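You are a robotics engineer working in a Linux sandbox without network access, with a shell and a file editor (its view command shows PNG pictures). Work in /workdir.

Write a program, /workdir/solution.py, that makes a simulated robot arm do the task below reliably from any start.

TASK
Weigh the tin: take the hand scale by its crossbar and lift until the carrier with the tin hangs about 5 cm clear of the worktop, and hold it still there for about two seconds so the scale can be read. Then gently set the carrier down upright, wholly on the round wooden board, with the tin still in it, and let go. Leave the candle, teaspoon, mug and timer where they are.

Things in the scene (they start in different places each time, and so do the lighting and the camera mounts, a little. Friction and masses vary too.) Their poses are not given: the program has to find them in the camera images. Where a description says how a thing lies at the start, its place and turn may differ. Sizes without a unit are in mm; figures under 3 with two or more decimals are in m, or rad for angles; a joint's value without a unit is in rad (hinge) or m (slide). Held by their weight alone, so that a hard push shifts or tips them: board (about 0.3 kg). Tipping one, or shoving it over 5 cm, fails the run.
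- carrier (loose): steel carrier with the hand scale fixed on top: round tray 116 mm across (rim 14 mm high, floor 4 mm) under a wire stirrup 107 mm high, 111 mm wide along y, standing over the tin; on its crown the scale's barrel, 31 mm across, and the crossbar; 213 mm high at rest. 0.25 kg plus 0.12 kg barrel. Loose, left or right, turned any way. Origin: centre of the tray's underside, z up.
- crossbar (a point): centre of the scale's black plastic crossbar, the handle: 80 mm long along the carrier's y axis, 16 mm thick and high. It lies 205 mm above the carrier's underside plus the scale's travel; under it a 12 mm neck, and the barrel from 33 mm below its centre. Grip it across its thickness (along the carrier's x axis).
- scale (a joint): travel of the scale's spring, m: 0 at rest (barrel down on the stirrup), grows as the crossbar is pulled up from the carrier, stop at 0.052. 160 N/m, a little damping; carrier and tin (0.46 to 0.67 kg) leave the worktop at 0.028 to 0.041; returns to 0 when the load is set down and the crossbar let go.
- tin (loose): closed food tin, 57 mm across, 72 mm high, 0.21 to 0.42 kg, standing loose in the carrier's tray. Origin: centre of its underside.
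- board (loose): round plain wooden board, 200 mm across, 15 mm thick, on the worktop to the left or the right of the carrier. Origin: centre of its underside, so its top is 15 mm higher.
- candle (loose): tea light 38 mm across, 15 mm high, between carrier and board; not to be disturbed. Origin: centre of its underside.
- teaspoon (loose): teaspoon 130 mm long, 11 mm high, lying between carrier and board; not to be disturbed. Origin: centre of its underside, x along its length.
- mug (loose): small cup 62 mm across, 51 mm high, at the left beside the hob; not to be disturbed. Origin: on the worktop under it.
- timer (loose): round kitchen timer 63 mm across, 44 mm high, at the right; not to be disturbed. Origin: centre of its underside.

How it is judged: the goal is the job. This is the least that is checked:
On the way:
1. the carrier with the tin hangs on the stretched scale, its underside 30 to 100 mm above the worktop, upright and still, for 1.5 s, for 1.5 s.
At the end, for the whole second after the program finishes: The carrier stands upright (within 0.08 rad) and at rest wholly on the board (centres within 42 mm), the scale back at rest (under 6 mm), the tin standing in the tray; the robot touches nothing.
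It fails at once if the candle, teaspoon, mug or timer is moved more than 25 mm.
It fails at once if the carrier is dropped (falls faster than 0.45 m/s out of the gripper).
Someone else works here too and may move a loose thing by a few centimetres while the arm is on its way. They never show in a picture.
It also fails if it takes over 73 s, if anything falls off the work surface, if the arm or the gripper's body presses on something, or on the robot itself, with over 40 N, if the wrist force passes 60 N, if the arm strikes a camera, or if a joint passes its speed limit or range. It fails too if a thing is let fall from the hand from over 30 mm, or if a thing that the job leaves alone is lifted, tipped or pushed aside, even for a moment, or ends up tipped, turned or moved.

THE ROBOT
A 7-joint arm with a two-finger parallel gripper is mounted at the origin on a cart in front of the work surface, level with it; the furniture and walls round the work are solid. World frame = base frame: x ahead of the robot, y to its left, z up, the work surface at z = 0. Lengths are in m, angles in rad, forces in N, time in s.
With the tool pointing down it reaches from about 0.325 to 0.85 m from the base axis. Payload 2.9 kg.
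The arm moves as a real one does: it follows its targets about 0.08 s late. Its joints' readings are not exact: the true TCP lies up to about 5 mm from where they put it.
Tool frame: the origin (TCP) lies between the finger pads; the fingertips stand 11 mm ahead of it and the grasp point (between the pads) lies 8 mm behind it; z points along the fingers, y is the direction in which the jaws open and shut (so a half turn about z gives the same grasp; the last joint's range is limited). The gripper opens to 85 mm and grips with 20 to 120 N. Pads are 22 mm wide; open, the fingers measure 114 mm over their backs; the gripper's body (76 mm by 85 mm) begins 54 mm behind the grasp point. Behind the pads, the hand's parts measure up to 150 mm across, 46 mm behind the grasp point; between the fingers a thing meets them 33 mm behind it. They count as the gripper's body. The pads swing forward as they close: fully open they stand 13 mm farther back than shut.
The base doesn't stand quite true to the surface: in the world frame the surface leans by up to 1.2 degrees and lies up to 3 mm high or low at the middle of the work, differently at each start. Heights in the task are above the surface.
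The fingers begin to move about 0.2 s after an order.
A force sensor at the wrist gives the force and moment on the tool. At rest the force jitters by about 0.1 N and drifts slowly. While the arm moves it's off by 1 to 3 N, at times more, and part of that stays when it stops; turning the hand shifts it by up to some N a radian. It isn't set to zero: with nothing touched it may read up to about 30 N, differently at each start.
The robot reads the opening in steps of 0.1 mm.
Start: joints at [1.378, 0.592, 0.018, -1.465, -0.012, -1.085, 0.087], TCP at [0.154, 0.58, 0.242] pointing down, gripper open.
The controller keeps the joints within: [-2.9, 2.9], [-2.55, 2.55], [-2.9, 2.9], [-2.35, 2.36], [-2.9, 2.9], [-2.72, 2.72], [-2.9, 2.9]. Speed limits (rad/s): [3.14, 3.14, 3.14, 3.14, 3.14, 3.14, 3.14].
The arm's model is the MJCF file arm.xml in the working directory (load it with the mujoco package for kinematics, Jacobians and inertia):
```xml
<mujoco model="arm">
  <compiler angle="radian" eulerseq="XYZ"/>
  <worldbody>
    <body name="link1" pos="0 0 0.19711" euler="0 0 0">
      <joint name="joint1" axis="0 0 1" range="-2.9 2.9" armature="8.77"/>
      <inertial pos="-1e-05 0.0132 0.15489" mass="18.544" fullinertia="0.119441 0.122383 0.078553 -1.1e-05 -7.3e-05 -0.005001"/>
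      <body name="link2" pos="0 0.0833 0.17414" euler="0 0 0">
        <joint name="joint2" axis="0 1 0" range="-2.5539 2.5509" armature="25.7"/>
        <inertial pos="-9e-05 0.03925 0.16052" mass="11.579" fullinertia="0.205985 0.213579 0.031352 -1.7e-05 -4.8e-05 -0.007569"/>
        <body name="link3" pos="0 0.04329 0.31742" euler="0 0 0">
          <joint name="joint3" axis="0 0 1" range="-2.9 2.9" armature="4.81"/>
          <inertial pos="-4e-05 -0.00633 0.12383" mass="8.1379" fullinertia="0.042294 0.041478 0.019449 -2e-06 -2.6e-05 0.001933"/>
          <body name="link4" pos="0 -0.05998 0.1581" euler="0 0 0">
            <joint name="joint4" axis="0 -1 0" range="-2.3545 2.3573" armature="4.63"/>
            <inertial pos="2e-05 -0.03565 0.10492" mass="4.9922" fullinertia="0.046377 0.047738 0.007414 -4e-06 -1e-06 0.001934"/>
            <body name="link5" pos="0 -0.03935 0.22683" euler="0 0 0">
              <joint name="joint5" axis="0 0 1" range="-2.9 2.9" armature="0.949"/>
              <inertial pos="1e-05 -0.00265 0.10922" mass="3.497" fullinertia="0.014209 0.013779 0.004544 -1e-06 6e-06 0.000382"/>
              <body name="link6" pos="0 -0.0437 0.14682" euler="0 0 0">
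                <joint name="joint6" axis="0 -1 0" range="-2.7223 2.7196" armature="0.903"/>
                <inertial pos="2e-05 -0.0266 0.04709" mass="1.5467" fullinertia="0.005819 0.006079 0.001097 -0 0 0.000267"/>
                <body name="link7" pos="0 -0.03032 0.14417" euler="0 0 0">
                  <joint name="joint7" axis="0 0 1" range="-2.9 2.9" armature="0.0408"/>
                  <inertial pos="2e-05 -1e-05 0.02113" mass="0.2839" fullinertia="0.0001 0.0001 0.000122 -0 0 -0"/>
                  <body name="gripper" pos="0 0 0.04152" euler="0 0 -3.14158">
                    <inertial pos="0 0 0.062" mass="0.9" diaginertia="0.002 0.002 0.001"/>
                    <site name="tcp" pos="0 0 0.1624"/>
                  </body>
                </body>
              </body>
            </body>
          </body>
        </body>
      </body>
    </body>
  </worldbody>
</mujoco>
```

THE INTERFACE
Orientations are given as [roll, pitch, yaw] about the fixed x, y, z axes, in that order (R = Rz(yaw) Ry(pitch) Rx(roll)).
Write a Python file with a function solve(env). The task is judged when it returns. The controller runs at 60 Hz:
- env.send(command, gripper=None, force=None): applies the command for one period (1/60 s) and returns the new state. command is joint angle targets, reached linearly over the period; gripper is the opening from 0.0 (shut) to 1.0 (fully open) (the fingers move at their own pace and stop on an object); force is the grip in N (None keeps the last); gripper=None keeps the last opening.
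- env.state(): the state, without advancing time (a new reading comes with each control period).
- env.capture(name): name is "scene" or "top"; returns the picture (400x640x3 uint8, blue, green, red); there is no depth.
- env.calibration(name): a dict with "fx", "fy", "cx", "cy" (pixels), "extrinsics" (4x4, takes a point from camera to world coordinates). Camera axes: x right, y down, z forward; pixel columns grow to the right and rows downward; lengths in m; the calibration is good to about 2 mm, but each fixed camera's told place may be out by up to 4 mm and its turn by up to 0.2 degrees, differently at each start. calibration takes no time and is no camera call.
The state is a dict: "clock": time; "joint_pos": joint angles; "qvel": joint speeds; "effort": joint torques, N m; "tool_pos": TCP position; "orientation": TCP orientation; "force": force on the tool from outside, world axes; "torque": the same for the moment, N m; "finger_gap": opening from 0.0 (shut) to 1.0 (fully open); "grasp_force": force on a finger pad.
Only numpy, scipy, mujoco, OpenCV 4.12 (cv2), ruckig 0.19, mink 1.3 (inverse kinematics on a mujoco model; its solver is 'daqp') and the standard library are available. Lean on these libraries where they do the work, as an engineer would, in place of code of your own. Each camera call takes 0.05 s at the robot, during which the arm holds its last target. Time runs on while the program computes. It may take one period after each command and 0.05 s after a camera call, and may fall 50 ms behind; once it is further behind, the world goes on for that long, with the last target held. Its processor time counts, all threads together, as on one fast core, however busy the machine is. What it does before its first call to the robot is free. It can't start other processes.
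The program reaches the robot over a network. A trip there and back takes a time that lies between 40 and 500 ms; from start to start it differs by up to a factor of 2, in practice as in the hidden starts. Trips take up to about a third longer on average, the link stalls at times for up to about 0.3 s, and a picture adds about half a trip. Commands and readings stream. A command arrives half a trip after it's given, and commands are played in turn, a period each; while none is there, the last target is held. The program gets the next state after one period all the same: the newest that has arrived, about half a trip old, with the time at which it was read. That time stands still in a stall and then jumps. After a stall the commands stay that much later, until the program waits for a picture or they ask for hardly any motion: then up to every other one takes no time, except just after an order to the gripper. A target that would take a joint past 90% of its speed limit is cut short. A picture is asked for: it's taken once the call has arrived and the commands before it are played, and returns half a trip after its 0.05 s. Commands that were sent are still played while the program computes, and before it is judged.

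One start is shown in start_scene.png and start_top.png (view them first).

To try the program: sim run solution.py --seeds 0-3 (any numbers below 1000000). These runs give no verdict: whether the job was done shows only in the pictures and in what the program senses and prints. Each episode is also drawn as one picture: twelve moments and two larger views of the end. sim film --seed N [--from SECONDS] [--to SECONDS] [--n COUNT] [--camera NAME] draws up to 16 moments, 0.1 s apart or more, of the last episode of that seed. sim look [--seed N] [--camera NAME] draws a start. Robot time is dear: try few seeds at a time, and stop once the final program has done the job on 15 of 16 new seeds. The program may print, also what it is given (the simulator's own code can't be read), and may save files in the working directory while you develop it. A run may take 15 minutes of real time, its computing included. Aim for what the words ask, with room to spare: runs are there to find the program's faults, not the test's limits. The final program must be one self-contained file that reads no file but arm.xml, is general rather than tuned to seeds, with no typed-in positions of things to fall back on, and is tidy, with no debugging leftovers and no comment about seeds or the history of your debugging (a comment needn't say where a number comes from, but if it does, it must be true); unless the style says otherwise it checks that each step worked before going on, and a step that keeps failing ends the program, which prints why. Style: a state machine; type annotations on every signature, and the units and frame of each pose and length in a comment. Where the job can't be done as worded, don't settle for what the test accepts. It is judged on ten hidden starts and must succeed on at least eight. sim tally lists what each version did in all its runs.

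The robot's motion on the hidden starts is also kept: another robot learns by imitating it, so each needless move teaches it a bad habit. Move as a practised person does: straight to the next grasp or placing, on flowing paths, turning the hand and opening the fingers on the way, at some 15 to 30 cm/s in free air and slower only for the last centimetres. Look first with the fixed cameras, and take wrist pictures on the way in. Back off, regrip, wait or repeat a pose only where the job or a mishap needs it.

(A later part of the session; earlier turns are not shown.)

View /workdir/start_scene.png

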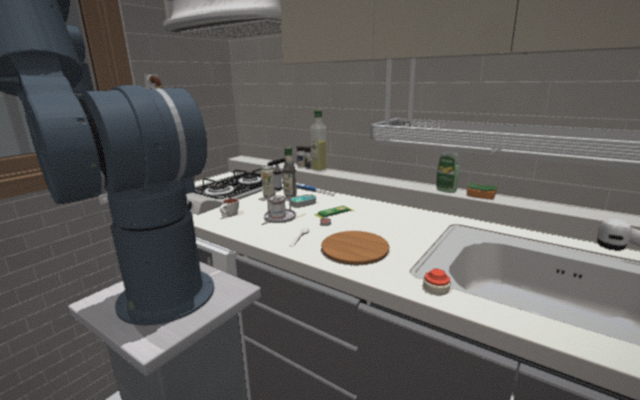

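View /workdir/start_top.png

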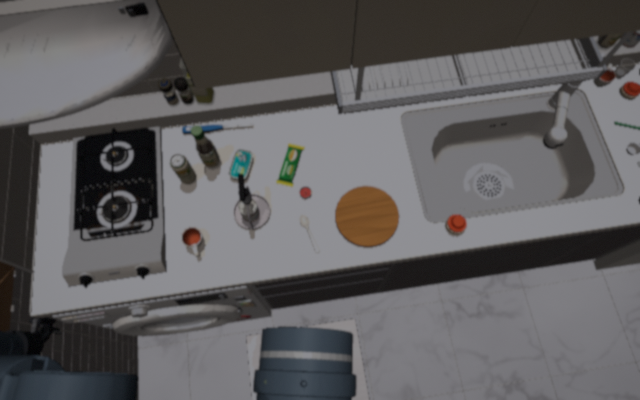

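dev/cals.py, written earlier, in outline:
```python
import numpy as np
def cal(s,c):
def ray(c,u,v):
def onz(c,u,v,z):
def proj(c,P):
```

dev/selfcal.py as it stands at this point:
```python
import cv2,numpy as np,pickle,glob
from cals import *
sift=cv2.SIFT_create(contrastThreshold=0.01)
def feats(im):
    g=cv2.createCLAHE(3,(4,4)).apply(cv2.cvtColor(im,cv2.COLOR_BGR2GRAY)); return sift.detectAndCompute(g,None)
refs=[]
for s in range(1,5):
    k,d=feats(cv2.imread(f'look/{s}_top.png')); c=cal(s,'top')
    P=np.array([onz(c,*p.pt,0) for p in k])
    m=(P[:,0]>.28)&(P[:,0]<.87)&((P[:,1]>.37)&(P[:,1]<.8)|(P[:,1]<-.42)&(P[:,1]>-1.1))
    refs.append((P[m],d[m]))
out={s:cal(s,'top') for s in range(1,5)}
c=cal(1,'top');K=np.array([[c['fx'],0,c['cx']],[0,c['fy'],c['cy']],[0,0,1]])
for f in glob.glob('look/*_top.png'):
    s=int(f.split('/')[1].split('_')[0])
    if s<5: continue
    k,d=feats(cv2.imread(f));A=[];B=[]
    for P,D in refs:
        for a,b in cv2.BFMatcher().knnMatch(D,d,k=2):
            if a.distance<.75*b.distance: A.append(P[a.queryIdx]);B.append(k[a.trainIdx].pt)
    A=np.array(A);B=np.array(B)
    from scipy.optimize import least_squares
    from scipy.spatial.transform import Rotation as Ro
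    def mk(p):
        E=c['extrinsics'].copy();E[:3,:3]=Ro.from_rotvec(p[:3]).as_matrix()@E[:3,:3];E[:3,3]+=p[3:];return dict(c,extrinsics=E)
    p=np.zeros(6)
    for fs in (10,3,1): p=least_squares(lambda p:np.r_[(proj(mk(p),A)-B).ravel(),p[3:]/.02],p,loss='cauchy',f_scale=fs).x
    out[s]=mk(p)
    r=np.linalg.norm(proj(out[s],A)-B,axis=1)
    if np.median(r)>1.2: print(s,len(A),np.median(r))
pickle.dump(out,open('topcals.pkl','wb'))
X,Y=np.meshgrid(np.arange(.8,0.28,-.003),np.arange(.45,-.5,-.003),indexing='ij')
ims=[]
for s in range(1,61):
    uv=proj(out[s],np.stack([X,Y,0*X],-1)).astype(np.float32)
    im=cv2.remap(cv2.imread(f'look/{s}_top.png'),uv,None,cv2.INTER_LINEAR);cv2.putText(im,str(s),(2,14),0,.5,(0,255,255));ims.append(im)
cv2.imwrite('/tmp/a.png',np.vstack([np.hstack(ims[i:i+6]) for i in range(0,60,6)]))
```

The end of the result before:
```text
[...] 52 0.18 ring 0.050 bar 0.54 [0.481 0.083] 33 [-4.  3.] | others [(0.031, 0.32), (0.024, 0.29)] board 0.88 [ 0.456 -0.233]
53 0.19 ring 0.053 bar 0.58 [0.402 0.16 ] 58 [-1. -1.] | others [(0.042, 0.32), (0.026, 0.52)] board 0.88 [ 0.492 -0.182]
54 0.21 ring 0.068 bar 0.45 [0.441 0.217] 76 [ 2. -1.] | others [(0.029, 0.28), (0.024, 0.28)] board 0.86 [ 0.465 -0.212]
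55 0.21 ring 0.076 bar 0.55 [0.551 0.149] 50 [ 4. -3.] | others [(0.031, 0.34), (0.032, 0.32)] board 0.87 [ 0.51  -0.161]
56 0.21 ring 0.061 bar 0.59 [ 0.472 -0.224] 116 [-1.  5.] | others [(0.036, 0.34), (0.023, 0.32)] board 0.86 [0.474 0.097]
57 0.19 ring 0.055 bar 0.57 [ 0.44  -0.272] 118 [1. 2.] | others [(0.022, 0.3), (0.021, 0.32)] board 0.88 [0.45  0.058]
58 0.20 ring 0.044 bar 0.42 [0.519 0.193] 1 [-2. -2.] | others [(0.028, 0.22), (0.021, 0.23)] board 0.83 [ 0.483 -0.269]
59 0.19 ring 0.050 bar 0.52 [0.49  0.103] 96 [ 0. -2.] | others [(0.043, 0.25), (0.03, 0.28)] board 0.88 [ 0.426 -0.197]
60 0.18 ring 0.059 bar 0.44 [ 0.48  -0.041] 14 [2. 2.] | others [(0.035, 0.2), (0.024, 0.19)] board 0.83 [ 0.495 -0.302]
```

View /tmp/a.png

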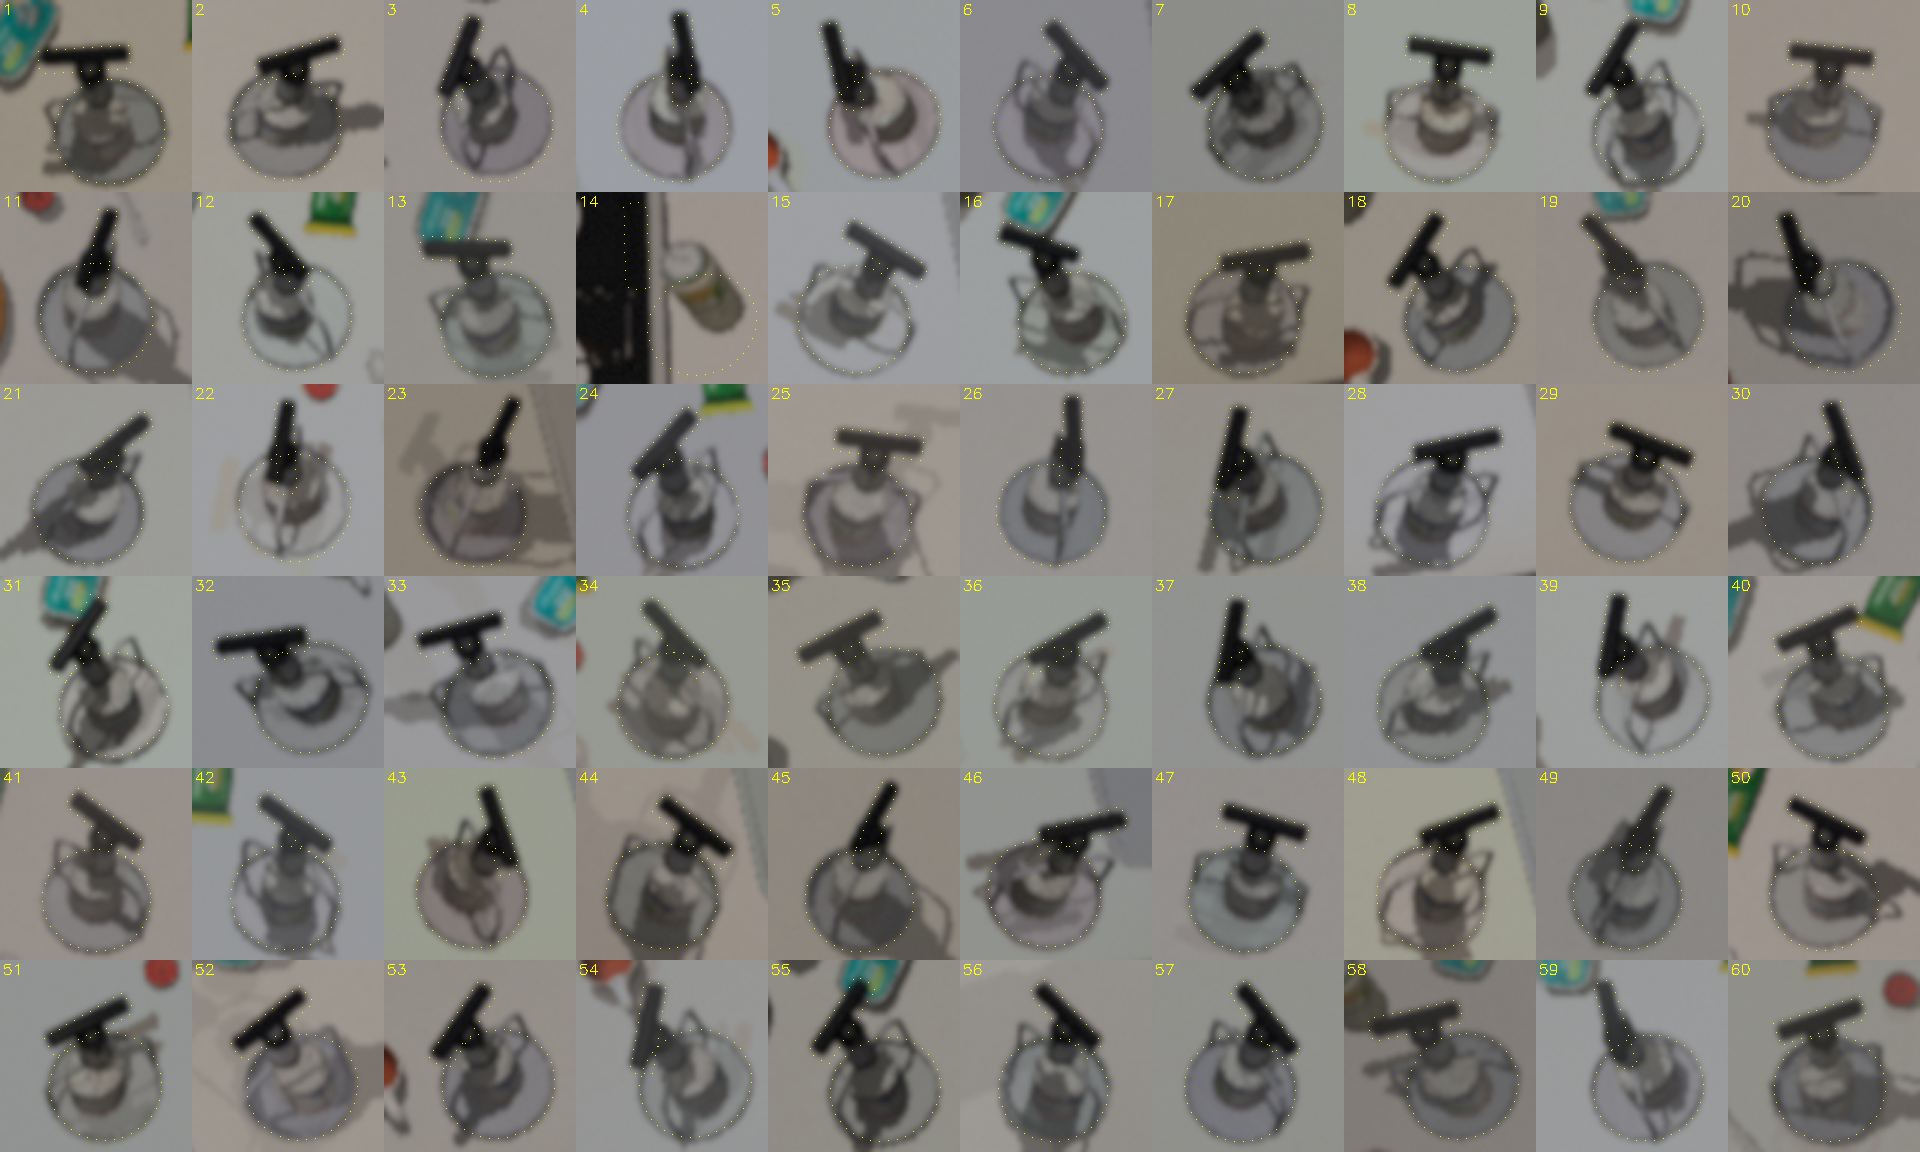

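```bash
cd /workdir; sed '/^if __name__/,$d' dev/vis.py > dev/exp1.py; cat >> dev/exp1.py <<'E'
import mujoco, mink, pickle
from scipy.spatial.transform import Rotation as Ro
model=mujoco.MjModel.from_xml_path('arm.xml')
def solve(env):
    log=[];pics=[]
    cfg=mink.Configuration(model); s=env.state(); cfg.update(s['joint_pos'])
    ft=mink.FrameTask('tcp','site',1,.3); pt=mink.PostureTask(model,cost=[0,0,.02,0,0,0,0]); pt.set_target(np.zeros(7))
    cur=np.r_[s['tool_pos'],s['orientation'][2]]; tag=['']
    def step(p,g=None,f=None):
        R=Ro.from_euler('xyz',[np.pi,0,p[3]]).as_matrix()
        ft.set_target(mink.SE3.from_rotation_and_translation(mink.SO3.from_matrix(R),p[:3]))
        for _ in range(2): cfg.integrate_inplace(mink.solve_ik(cfg,[ft,pt],1,'daqp',1e-6),1)
        s=env.send(cfg.q.copy(),g,f); log.append(dict(s,cmd=cfg.q.copy(),p=p.copy(),tag=tag[0])); cur[:]=p; return s
    def move(p,T,name,bow=0,lin=False):
        tag[0]=name; a=cur.copy(); n=int(T*60)
        for i in range(1,n+1):
            u=i/n; u=u if lin else u**3*(10-15*u+6*u*u)
            s=step(a+(p-a)*u+np.array([bow,0,0,0])*4*u*(1-u))
            if lin and s['force'][2]-f0[2]>8: print('guard');break
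    def wait(T,name,g=None,f=None):
        tag[0]=name
        for i in range(int(T*60)): s=step(cur.copy(),g,f); g=f=None
        return s
    cals={c:env.calibration(c) for c in('top','scene')}
    def shot(name):
        pics.append(dict(name=name,top=env.capture('top'),scene=env.capture('scene'),s=env.state()))
        return View(pics[-1]['top'],cals['top'])
    v=shot('start'); o=max(find_carrier(v),key=lambda a:a[1]); c,yaw=o[2],o[3]; b=find_board(v)[1]
    ty=yaw+np.pi/2; ref=np.arctan2(c[1],c[0]); ty=ref+(ty-ref+np.pi/2)%np.pi-np.pi/2
    print(c,yaw,b,ty)
    gz=.199
    move(np.r_[c[:2],gz+.06,ty],4,'approach',.04); v=shot('hover')
    o=max(find_carrier(v),key=lambda a:a[1]); print(o)
    move(np.r_[c[:2],gz,ty],.8,'down'); f0=wait(.6,'settle')['force']
    s=wait(1.5,'close',0.,40); print(s['finger_gap'],s['grasp_force']); shot('grip')
    if .15<s['finger_gap']<.25:
        move(np.r_[c[:2],gz+.085,ty],2.2,'lift'); wait(3,'hold'); shot('hold')
        move(np.r_[b[:2],gz+.085,ty],2.0,'carry'); shot('over')
        move(np.r_[b[:2],gz+.065,ty],.6,'lower'); move(np.r_[b[:2],gz+.009,ty],3,'slow',lin=True); wait(.6,'settle2'); shot('down')
    wait(1.2,'open',1.)
    move(cur+[0,0,.06,0],.8,'up'); shot('end')
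    pickle.dump(dict(log=log,pics=pics,cals=cals),open('dev/cap/exp_%d.pkl'%(abs(cals['top']['extrinsics'][0,3])*1e6),'wb'))
E
sim run dev/exp1.py --seeds 4; ls dev/cap
```

```text
seed 4: ran (26.49 s, 0.22 s of it while the program computed)
  peaks (forces smoothed over 0.04 s; joint_speed as a share of its limit): {'wrist_N': 53.61, 'joint_speed': 0.31}
  printed:
    [ 0.4645 -0.1995  0.    ] 1.3264502315156903 [0.462 0.064 0.   ] -0.2443460952792058
    (np.float32(0.031230459), np.float64(0.4228792461800748), array([0.374, 0.306, 0.   ]), np.float64(1.4660765716752369), array([0.379, 0.317, 0.   ]))
    0.17985948477751756 41.05384111404419
seed 4 drawn, picture: /workdir/pics/film_5_4.png
1 run
00.pkl
exp_47801.pkl
```

```bash
cd /workdir/dev; cat > plot.py <<'E'
import pickle,sys,numpy as np,cv2
def plot(series,t,tags,out,W=1800,H=220):
    ims=[]
    for name,Y in series:
        Y=np.asarray(Y,float).reshape(len(t),-1); im=np.full((H,W,3),255,np.uint8); lo,hi=Y.min(),Y.max()+1e-9
        X=lambda t_:(50+(t_-t[0])/(t[-1]-t[0])*(W-60))
        for g in np.linspace(lo,hi,5):
            y=int(H-10-(g-lo)/(hi-lo)*(H-30)); cv2.line(im,(50,y),(W,y),(225,)*3); cv2.putText(im,f'{g:.3g}',(0,y),0,.4,(0,0,0))
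        for k in range(int(t[0])+1,int(t[-1])+1): cv2.putText(im,str(k),(int(X(k)),H-1),0,.35,(90,)*3)
        for i in range(1,len(t)):
            if tags[i]!=tags[i-1]: cv2.line(im,(int(X(t[i])),0),(int(X(t[i])),H),(180,)*3); cv2.putText(im,tags[i],(int(X(t[i])),24),0,.4,(0,0,0))
        for j in range(Y.shape[1]):
            cv2.polylines(im,[np.c_[X(t),H-10-(Y[:,j]-lo)/(hi-lo)*(H-30)].astype(np.int32)],False,[(0,0,220),(0,150,0),(220,0,0),(0,150,200),(200,0,200),(150,150,0),(0,0,0)][j])
        cv2.putText(im,name,(60,12),0,.5,(0,0,0)); ims.append(im)
    cv2.imwrite(out,np.vstack(ims))
if __name__=='__main__':
    d=pickle.load(open(sys.argv[1],'rb'));L=d['log'];g=lambda k:np.array([l[k] for l in L]);t=g('clock');tags=list(g('tag'))
    F=g('force')-g('force')[0]
    plot([('z',np.c_[g('tool_pos')[:,2],g('p')[:,2]]),('err mm',np.clip((g('tool_pos')-g('p')[:,:3])*1e3,-8,8)),('qerr',np.clip(g('joint_pos')-g('cmd'),-.015,.015)),('F',F),('Fz',np.clip(F[:,2],-10,4)),('M',g('torque')-g('torque')[0]),('gap',g('finger_gap')),('lag',t-np.arange(len(t))/60)],t,tags,'/tmp/p.png')
    ims=[np.hstack([p['top'],p['scene']]) for p in d['pics']]
    cv2.imwrite('/tmp/a.png',np.vstack(ims[1:6]))
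E
python plot.py cap/exp_47801.pkl
```

View /tmp/p.png

View /tmp/a.png

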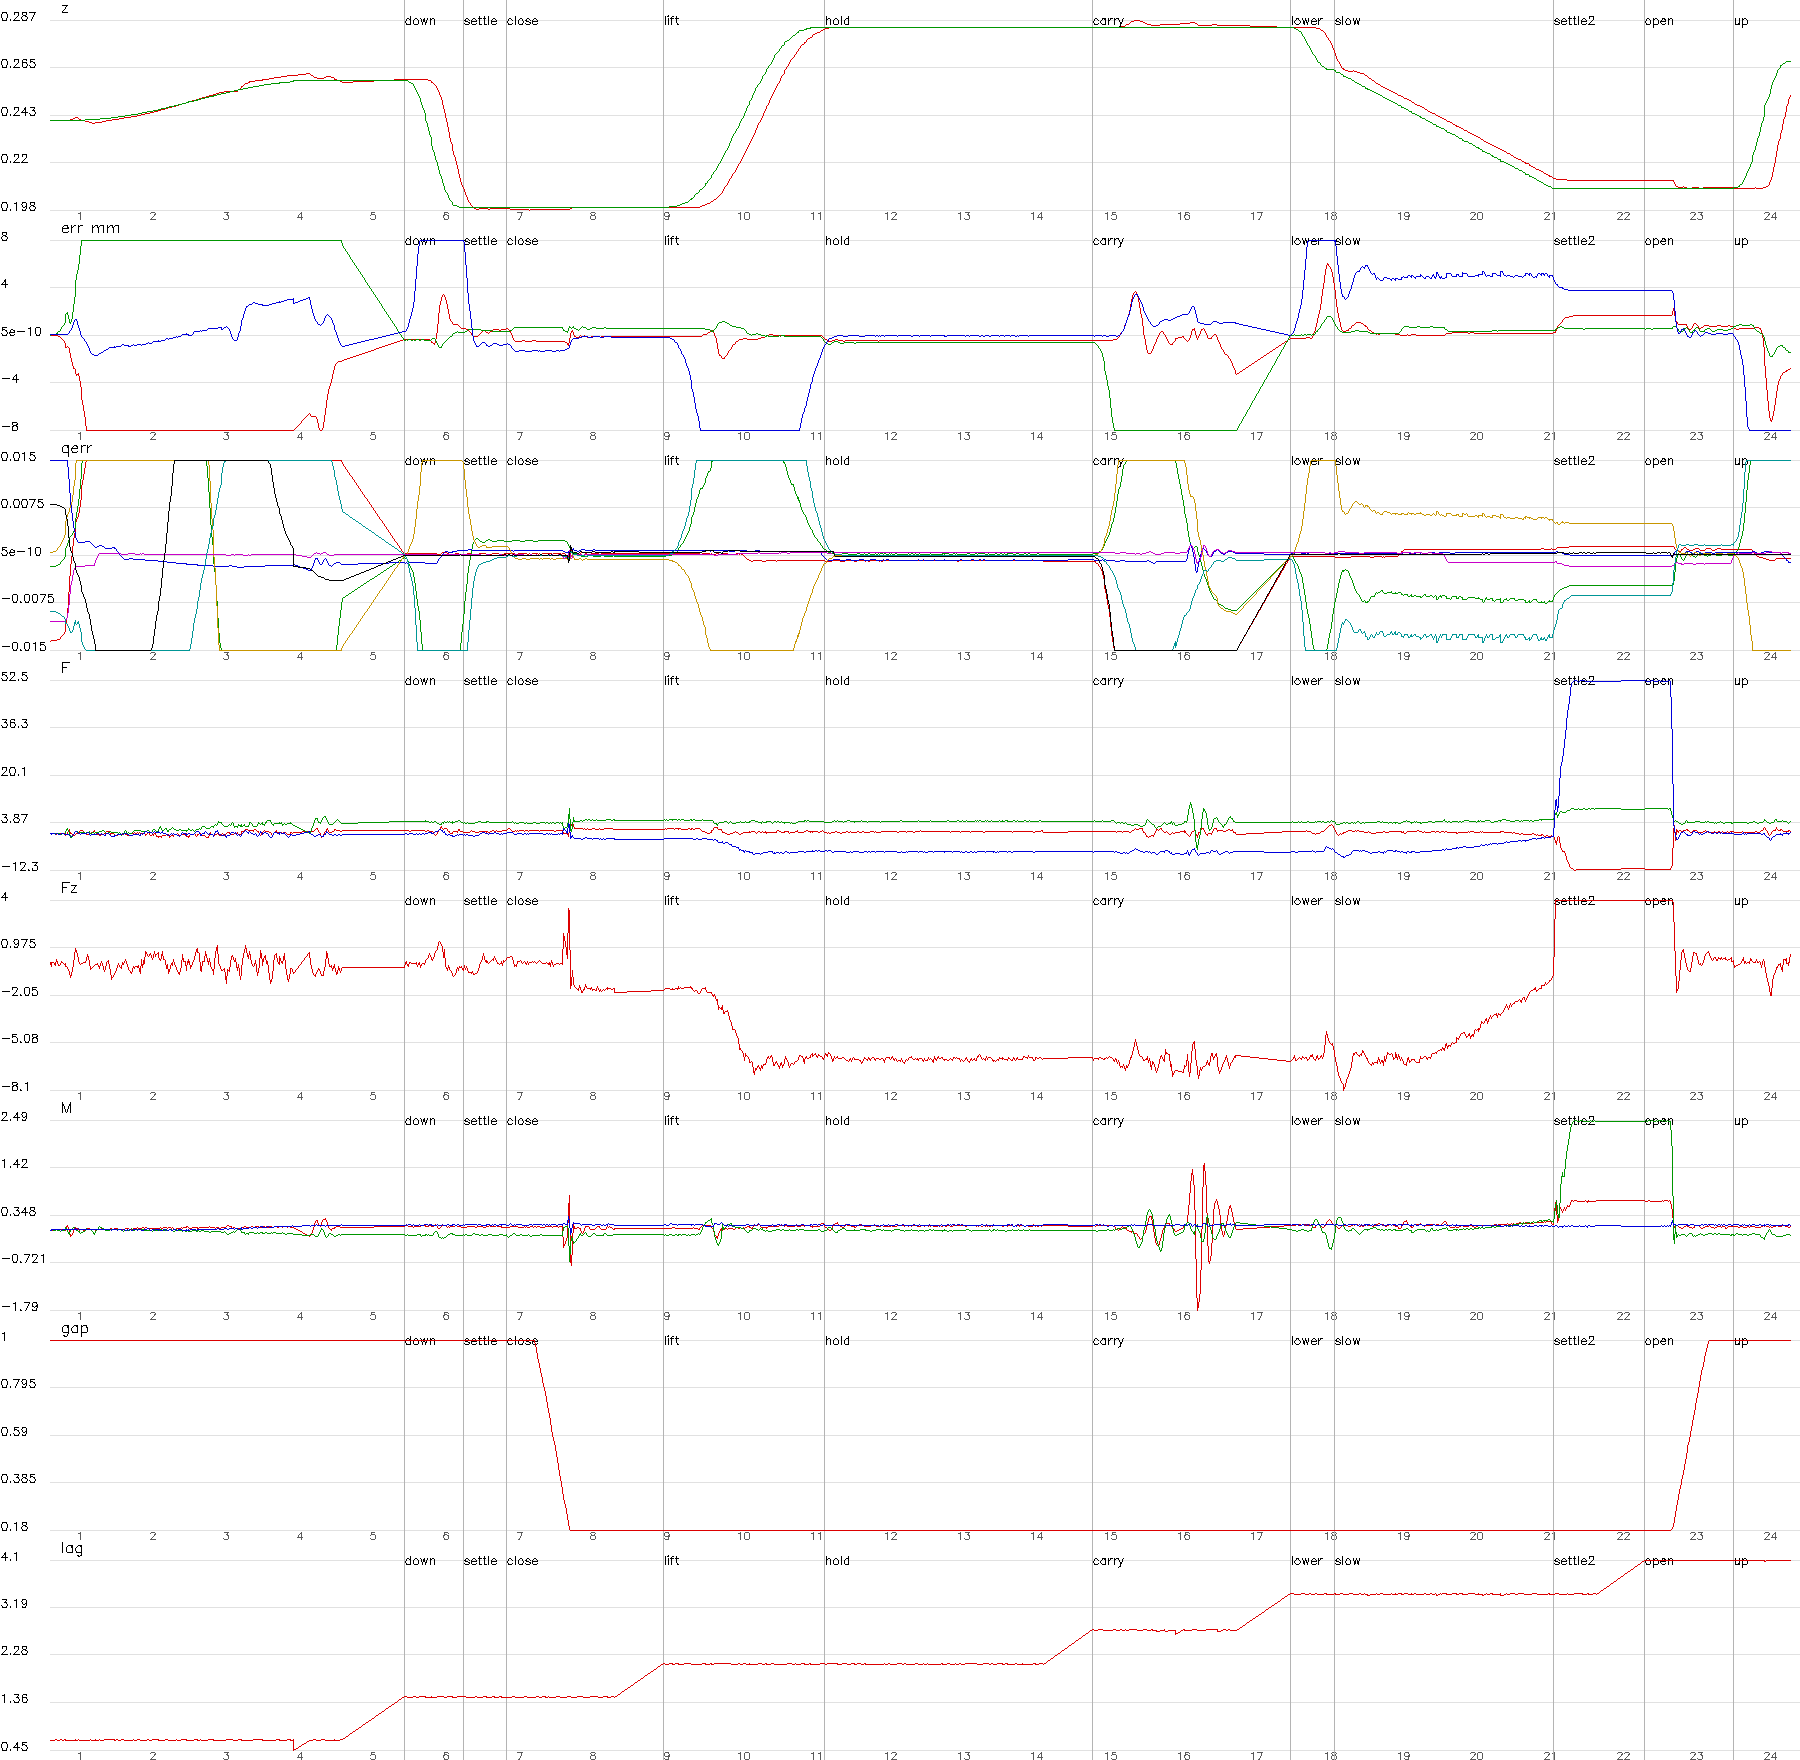

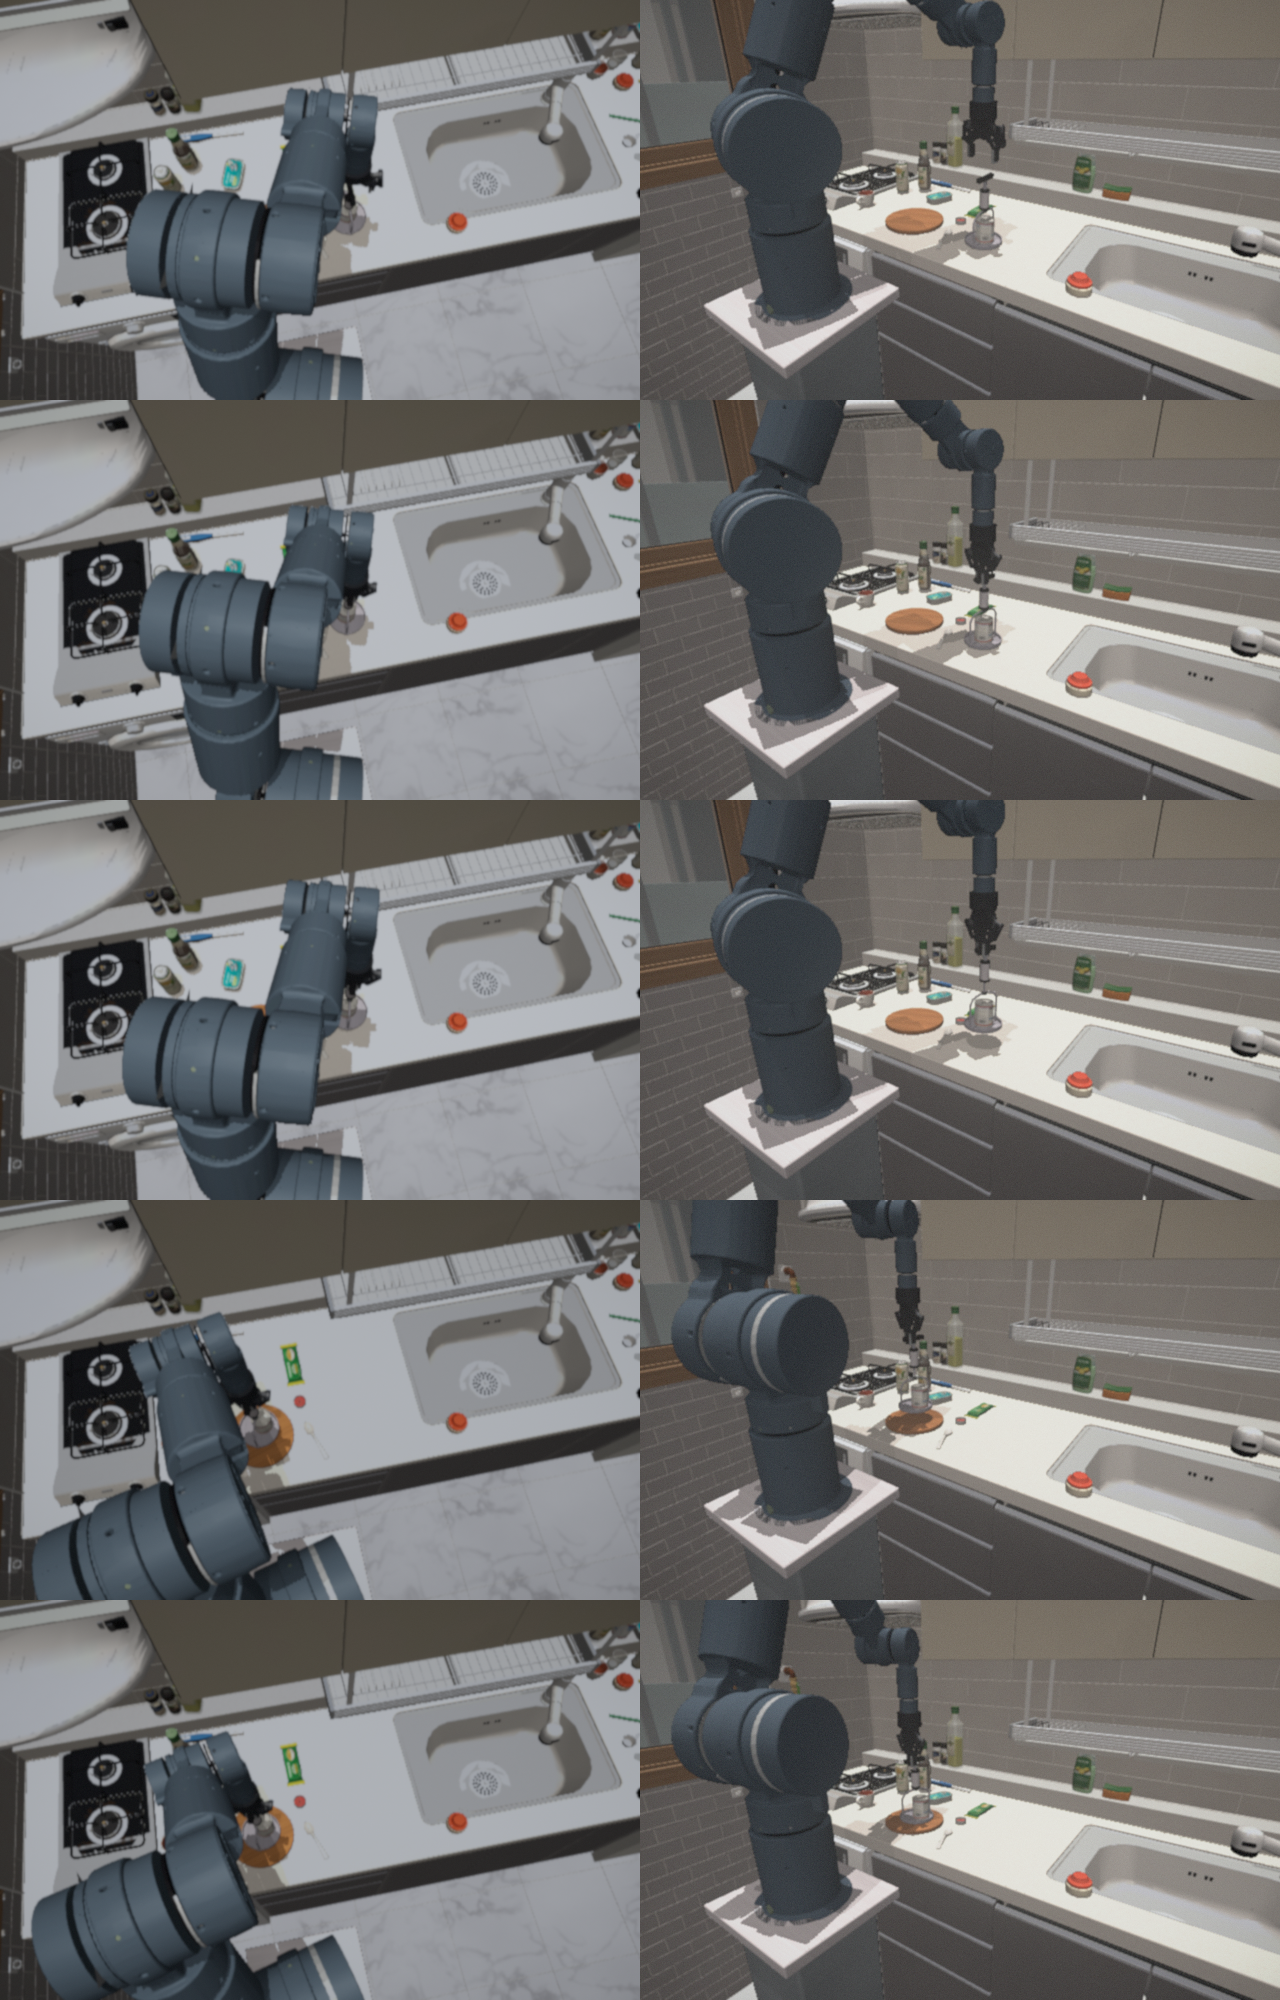

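```bash
cd /workdir/dev; cat > ov.py <<'E'
import pickle,cv2,numpy as np,mujoco
from cals import *
m=mujoco.MjModel.from_xml_path('../arm.xml');D=mujoco.MjData(m)
d=pickle.load(open('cap/exp_47801.pkl','rb'))
a=np.linspace(0,2*np.pi,40)
def cyl_y(r,y0,y1,z=0): return [np.c_[r*np.cos(a),y+0*a,z+r*np.sin(a)] for y in (y0,y1)]
def cyl_z(r,z0,z1,y=0): return [np.c_[r*np.cos(a),y+r*np.sin(a),z+0*a] for z in (z0,z1)]
S=[('link6',cyl_y(.05,-.075,.105)),('link5',cyl_z(.06,-.06,.08)),('link4',cyl_y(.085,-.085,.16)),('link7',cyl_z(.033,-.1,.04))]
rows=[]
for k in (1,2,5):
    p=d['pics'][k];D.qpos[:]=p['s']['joint_pos'];mujoco.mj_kinematics(m,D);row=[]
    for c in('top','scene'):
        ca=d['cals'][c];u=proj(ca,D.body('link6').xpos).astype(int)-[100,60];u[1]=max(u[1],0)
        im=cv2.resize((255*(p[c][u[1]:u[1]+160,u[0]:u[0]+200]/255)**.6).astype(np.uint8),None,fx=4,fy=4,interpolation=cv2.INTER_CUBIC)
        for b,cs in S:
            P=np.vstack(cs)@D.body(b).xmat.reshape(3,3).T+D.body(b).xpos
            cv2.polylines(im,[cv2.convexHull(((proj(ca,P)-u+.5)*4-.5).astype(np.int32))],True,(0,255,255))
        q=((proj(ca,D.site('tcp').xpos)-u+.5)*4-.5).astype(int);cv2.circle(im,tuple(q),3,(0,0,255),-1)
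        row.append(im)
    rows.append(np.hstack(row))
cv2.imwrite('/tmp/a.png',np.vstack(rows))
# cabinet lower edge: plane through each camera and the edge line
def edge(im,pts,half=5):
    g=cv2.GaussianBlur(im.astype(np.float32),(0,0),.7);out=[]
    for u,v in pts:
        u=int(u);v=int(v);pr=g[v-half-1:v+half+2,u-1:u+2].mean(1);e=np.linalg.norm(pr[2:]-pr[:-2],axis=1);i=np.clip(e.argmax(),1,len(e)-2)
        out.append((u,v-half+i+.5*(e[i-1]-e[i+1])/(e[i-1]-2*e[i]+e[i+1])))
    return np.array(out)
np.set_printoptions(precision=4,suppress=True)
for s in range(1,5):
    N=[];O=[]
    for c in('top','scene'):
        P=np.c_[np.full(40,.618),np.linspace(.08,-.5,40),np.full(40,.527)];e=edge(cv2.imread(f'look/{s}_{c}.png'),proj(cal(s,c),P))
        vx,vy,x0,y0=cv2.fitLine(e.astype(np.float32),cv2.DIST_L1,0,.01,.01).ravel()
        o,r1=ray(cal(s,c),x0,y0);_,r2=ray(cal(s,c),x0+50*vx,y0+50*vy);N.append(np.cross(r1,r2));O.append(o)
    print(s,[np.linalg.solve(np.array(N+[[0,1,0]]),[N[0]@O[0],N[1]@O[1],y]) for y in(.1,-.3)])
E
python ov.py
```

View /tmp/a.png

```text
1 [array([0.6264, 0.1   , 0.526 ]), array([ 0.6269, -0.3   ,  0.5251])]
2 [array([0.6226, 0.1   , 0.5337]), array([ 0.6238, -0.3   ,  0.5256])]
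3 [array([0.6123, 0.1   , 0.5289]), array([ 0.6136, -0.3   ,  0.5269])]
4 [array([0.6214, 0.1   , 0.5293]), array([ 0.6203, -0.3   ,  0.5304])]
```

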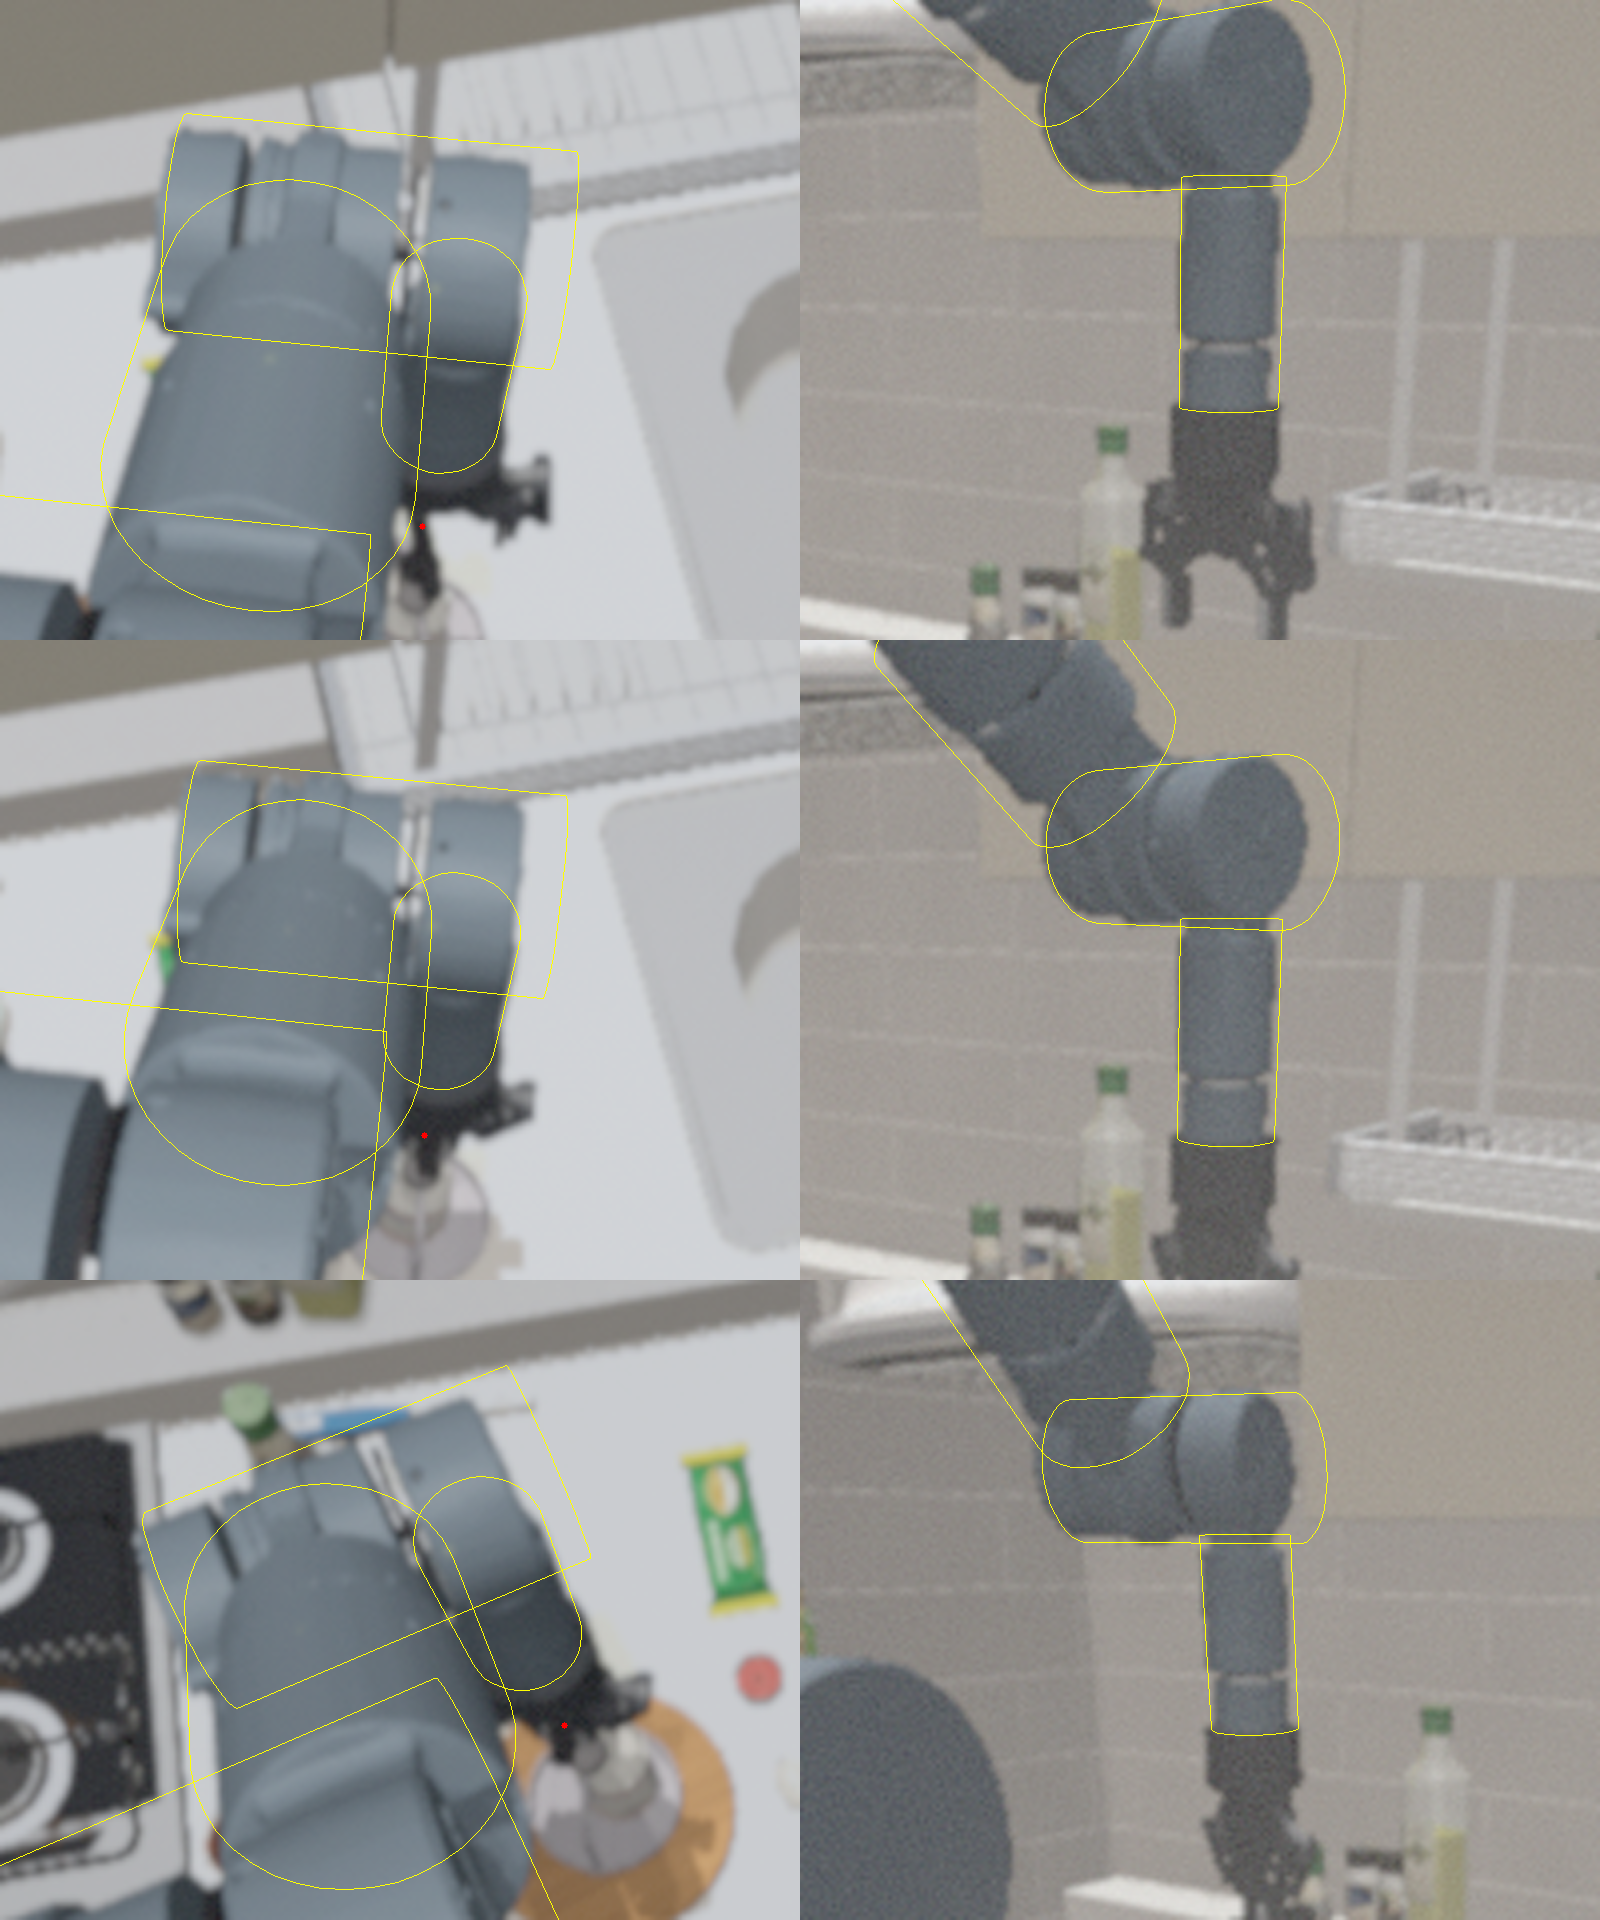

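```bash
cd /workdir/dev; python -c "
import pickle,numpy as np
np.set_printoptions(precision=2,suppress=True,linewidth=150)
d=pickle.load(open('cap/exp_47801.pkl','rb'));L=d['log'];g=lambda k:np.array([l[k] for l in L]);t=g('clock');F=g('force');M=g('torque')
i0=(t>7)&(t<7.5);f0=F[i0].mean(0);m0=M[i0].mean(0)
for i in np.where((t>7.5)&(t<7.9))[0]: print(round(t[i],3),round(L[i]['finger_gap']*85,1),F[i]-f0,M[i]-m0,round(L[i]['grasp_force'],1))
for a in np.arange(8,23.6,.5):
  k=(t>a)&(t<a+.5)
  if k.sum()>5: print(a,L[np.where(k)[0][0]]['tag'],(g('tool_pos')[k,2].mean()*1e3).round(1),F[k].mean(0)-f0,F[k].std(0),M[k].mean(0)-m0)
from scipy.optimize import curve_fit
k=(t>10.15)&(t<13)
print(curve_fit(lambda t,a,s,w,p,c:a*np.exp(-s*t)*np.cos(w*t+p)+c,t[k]-10.15,F[k,2]-f0[2],[-.7,1,18,0,-6])[0])
print(d['pics'][1]['s']['joint_pos'],d['pics'][4]['s']['joint_pos'])
from cals import *
import cv2
for z in (.66,.68):
  print(z,[onz(cal(4,'top'),u/4,(v-800)/4,z)[:2].round(3).tolist() for u,v in [(0,1390),(150,1365),(300,1310),(450,1220),(550,1110),(610,1000)]])
for u,v in [(238,68),(260,82),(400,105),(520,120)]:
  o,r=ray(cal(4,'scene'),100+u/4,v/4);print([(o+r*(x-o[0])/r[0]).round(3).tolist() for x in(.52,.6,.8,.95)])
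"
```

```text
7.508 48.9 [ 0.14  0.25 -0.26] [0. 0. 0.] 0.0
7.517 47.5 [-0.23 -0.05 -0.15] [0.01 0.01 0.  ] 0.0
7.558 41.2 [ 0.05  0.16 -0.08] [ 0.   -0.01 -0.02] 0.0
7.575 38.6 [ 0.08  0.12 -0.05] [-0.   -0.    0.01] 0.0
7.592 36.0 [-0.11 -0.1  -0.11] [0.01 0.01 0.01] 0.0
7.6 34.6 [ 0.16  0.08 -0.07] [0.   0.   0.01] 0.0
7.617 32.0 [ 0.   -0.05 -0.04] [ 0.01  0.   -0.  ] 0.0
7.625 30.7 [ 0.14  0.06 -0.13] [ 0.    0.   -0.01] 0.0
7.65 26.8 [-0.86 -2.03  1.83] [-0.45  0.19  0.02] 1.0
7.667 24.1 [-0.87 -1.52  1.2 ] [-0.35  0.21  0.01] 0.9
7.692 20.1 [-1.02 -1.28  0.23] [-0.21  0.21  0.  ] 0.5
7.708 17.6 [-1.92  0.79  3.42] [0.38 0.13 0.18] 24.7
7.725 15.9 [0.41 4.85 3.24] [ 0.7  -0.58  0.09] 36.4
7.742 15.3 [ 1.81 -2.06 -1.62] [-0.76 -0.24 -0.21] 38.8
7.75 15.3 [ 1.93 -2.9  -1.34] [-0.86 -0.02 -0.15] 40.7
7.767 15.3 [ 1.   -1.02 -0.51] [-0.4  -0.06 -0.01] 41.0
7.783 15.3 [ 1.95  1.94 -1.26] [ 0.1  -0.17  0.05] 41.3
7.783 15.3 [ 1.95  1.94 -1.26] [ 0.1  -0.17  0.05] 41.3
7.8 15.3 [ 0.81  0.46 -1.52] [-0.04 -0.16  0.02] 41.1
7.842 15.3 [ 0.74  0.66 -1.76] [-0.02 -0.05  0.03] 41.1
7.858 15.3 [ 0.68  0.68 -1.44] [-0.03  0.02  0.03] 41.0
7.875 15.3 [ 0.85  0.85 -1.6 ] [-0.04  0.05  0.  ] 41.0
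7.892 15.3 [ 0.77  1.02 -1.92] [-0.12 -0.   -0.01] 41.0
8.0 close 198.8 [ 0.53  1.05 -1.7 ] [0.08 0.13 0.08] [-0.03  0.01  0.01]
9.0 lift 198.8 [ 0.57  1.04 -1.68] [0.09 0.1  0.11] [-0.03  0.01  0.01]
9.5 lift 205.5 [-0.34  0.35 -2.7 ] [0.69 0.48 0.85] [-0.05  0.16 -0.01]
10.0 lift 234.5 [-0.62  0.37 -6.22] [0.29 0.26 0.5 ] [-0.    0.13 -0.01]
10.5 lift 266.9 [-0.46  0.31 -6.35] [0.23 0.26 0.22] [ 0.02  0.12 -0.01]
11.0 lift 282.7 [-0.51  0.5  -6.01] [0.22 0.18 0.13] [ 0.02  0.12 -0.  ]
11.5 hold 283.9 [-0.51  0.54 -6.18] [0.09 0.13 0.09] [ 0.02  0.12 -0.01]
12.0 hold 283.9 [-0.34  0.56 -6.17] [0.1 0.1 0.1] [ 0.02  0.11 -0.01]
12.5 hold 283.9 [-0.29  0.61 -6.15] [0.1  0.07 0.09] [ 0.02  0.11 -0.01]
13.0 hold 283.9 [-0.33  0.64 -6.14] [0.09 0.1  0.11] [ 0.03  0.11 -0.01]
13.5 hold 283.9 [-0.34  0.65 -6.14] [0.08 0.08 0.08] [ 0.03  0.11 -0.01]
14.0 hold 283.9 [-0.28  0.65 -6.12] [0.15 0.04 0.07] [ 0.02  0.11 -0.01]
14.5 carry 283.9 [-0.32  0.64 -6.11] [0.05 0.07 0.06] [ 0.03  0.12 -0.  ]
15.0 carry 285.0 [-0.19  0.01 -6.11] [0.37 0.5  0.47] [-0.05  0.1  -0.01]
15.5 carry 285.3 [-0.7  -0.46 -6.43] [0.82 0.69 0.43] [-0.07  0.14 -0.  ]
16.0 carry 285.4 [-0.83 -0.42 -6.45] [0.82 4.35 0.55] [-0.14  0.16 -0.01]
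16.5 carry 285.0 [-0.07  0.76 -6.27] [0.5  0.96 0.31] [0.24 0.09 0.01]
17.5 lower 283.8 [-0.45  0.3  -6.09] [0.35 0.13 0.11] [0.03 0.16 0.  ]
18.0 lower 269.1 [-0.03  0.12 -6.25] [0.86 0.3  1.09] [0.04 0.1  0.  ]
18.5 slow 257.4 [-0.53  0.19 -6.1 ] [0.2  0.19 0.27] [ 0.04  0.13 -0.  ]
19.0 slow 247.9 [-0.42  0.26 -6.16] [0.16 0.23 0.18] [ 0.04  0.12 -0.  ]
19.5 slow 238.7 [-0.56  0.57 -5.12] [0.14 0.2  0.42] [ 0.04  0.14 -0.01]
20.0 slow 229.5 [-0.53  0.62 -3.78] [0.15 0.22 0.5 ] [ 0.04  0.18 -0.01]
20.5 slow 220.0 [-1.15  0.8  -2.2 ] [0.32 0.16 0.42] [ 0.08  0.28 -0.02]
21.0 slow 212.4 [-6.77  3.18 24.06] [ 4.66  1.43 21.12] [ 0.35  1.3  -0.03]
21.5 settle2 211.7 [-13.27   4.79  52.05] [0.06 0.12 0.11] [ 0.58  2.57 -0.03]
22.0 open 211.7 [-13.24   4.89  52.13] [0.1  0.06 0.06] [ 0.58  2.58 -0.03]
22.5 open 210.3 [-6.88  2.59 26.27] [ 6.51  2.27 25.57] [ 0.3   1.31 -0.01]
23.0 open 208.1 [-0.45  0.22  0.27] [0.22 0.16 0.28] [ 0.    0.02 -0.  ]
23.5 open 208.0 [-0.48  0.17  0.03] [0.19 0.11 0.16] [ 0.    0.02 -0.  ]
[506.18   8.14   0.03   1.57  -6.14]
[-0.31  0.41 -0.   -1.73  0.   -1.   -0.07] [ 0.24  0.31  0.   -1.8   0.   -1.03  0.48]
0.66 [[0.504, 0.424], [0.504, 0.362], [0.518, 0.299], [0.55, 0.233], [0.598, 0.186], [0.652, 0.155]]
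0.68 [[0.492, 0.411], [0.491, 0.351], [0.504, 0.289], [0.536, 0.225], [0.582, 0.179], [0.635, 0.149]]
[[0.52, 0.644, 0.675], [0.6, 0.763, 0.688], [0.8, 1.061, 0.72], [0.95, 1.284, 0.745]]
[[0.52, 0.613, 0.661], [0.6, 0.729, 0.673], [0.8, 1.02, 0.703], [0.95, 1.239, 0.725]]
[[0.52, 0.418, 0.634], [0.6, 0.517, 0.643], [0.8, 0.765, 0.667], [0.95, 0.951, 0.684]]
[[0.52, 0.27, 0.616], [0.6, 0.357, 0.624], [0.8, 0.572, 0.644], [0.95, 0.733, 0.659]]
```

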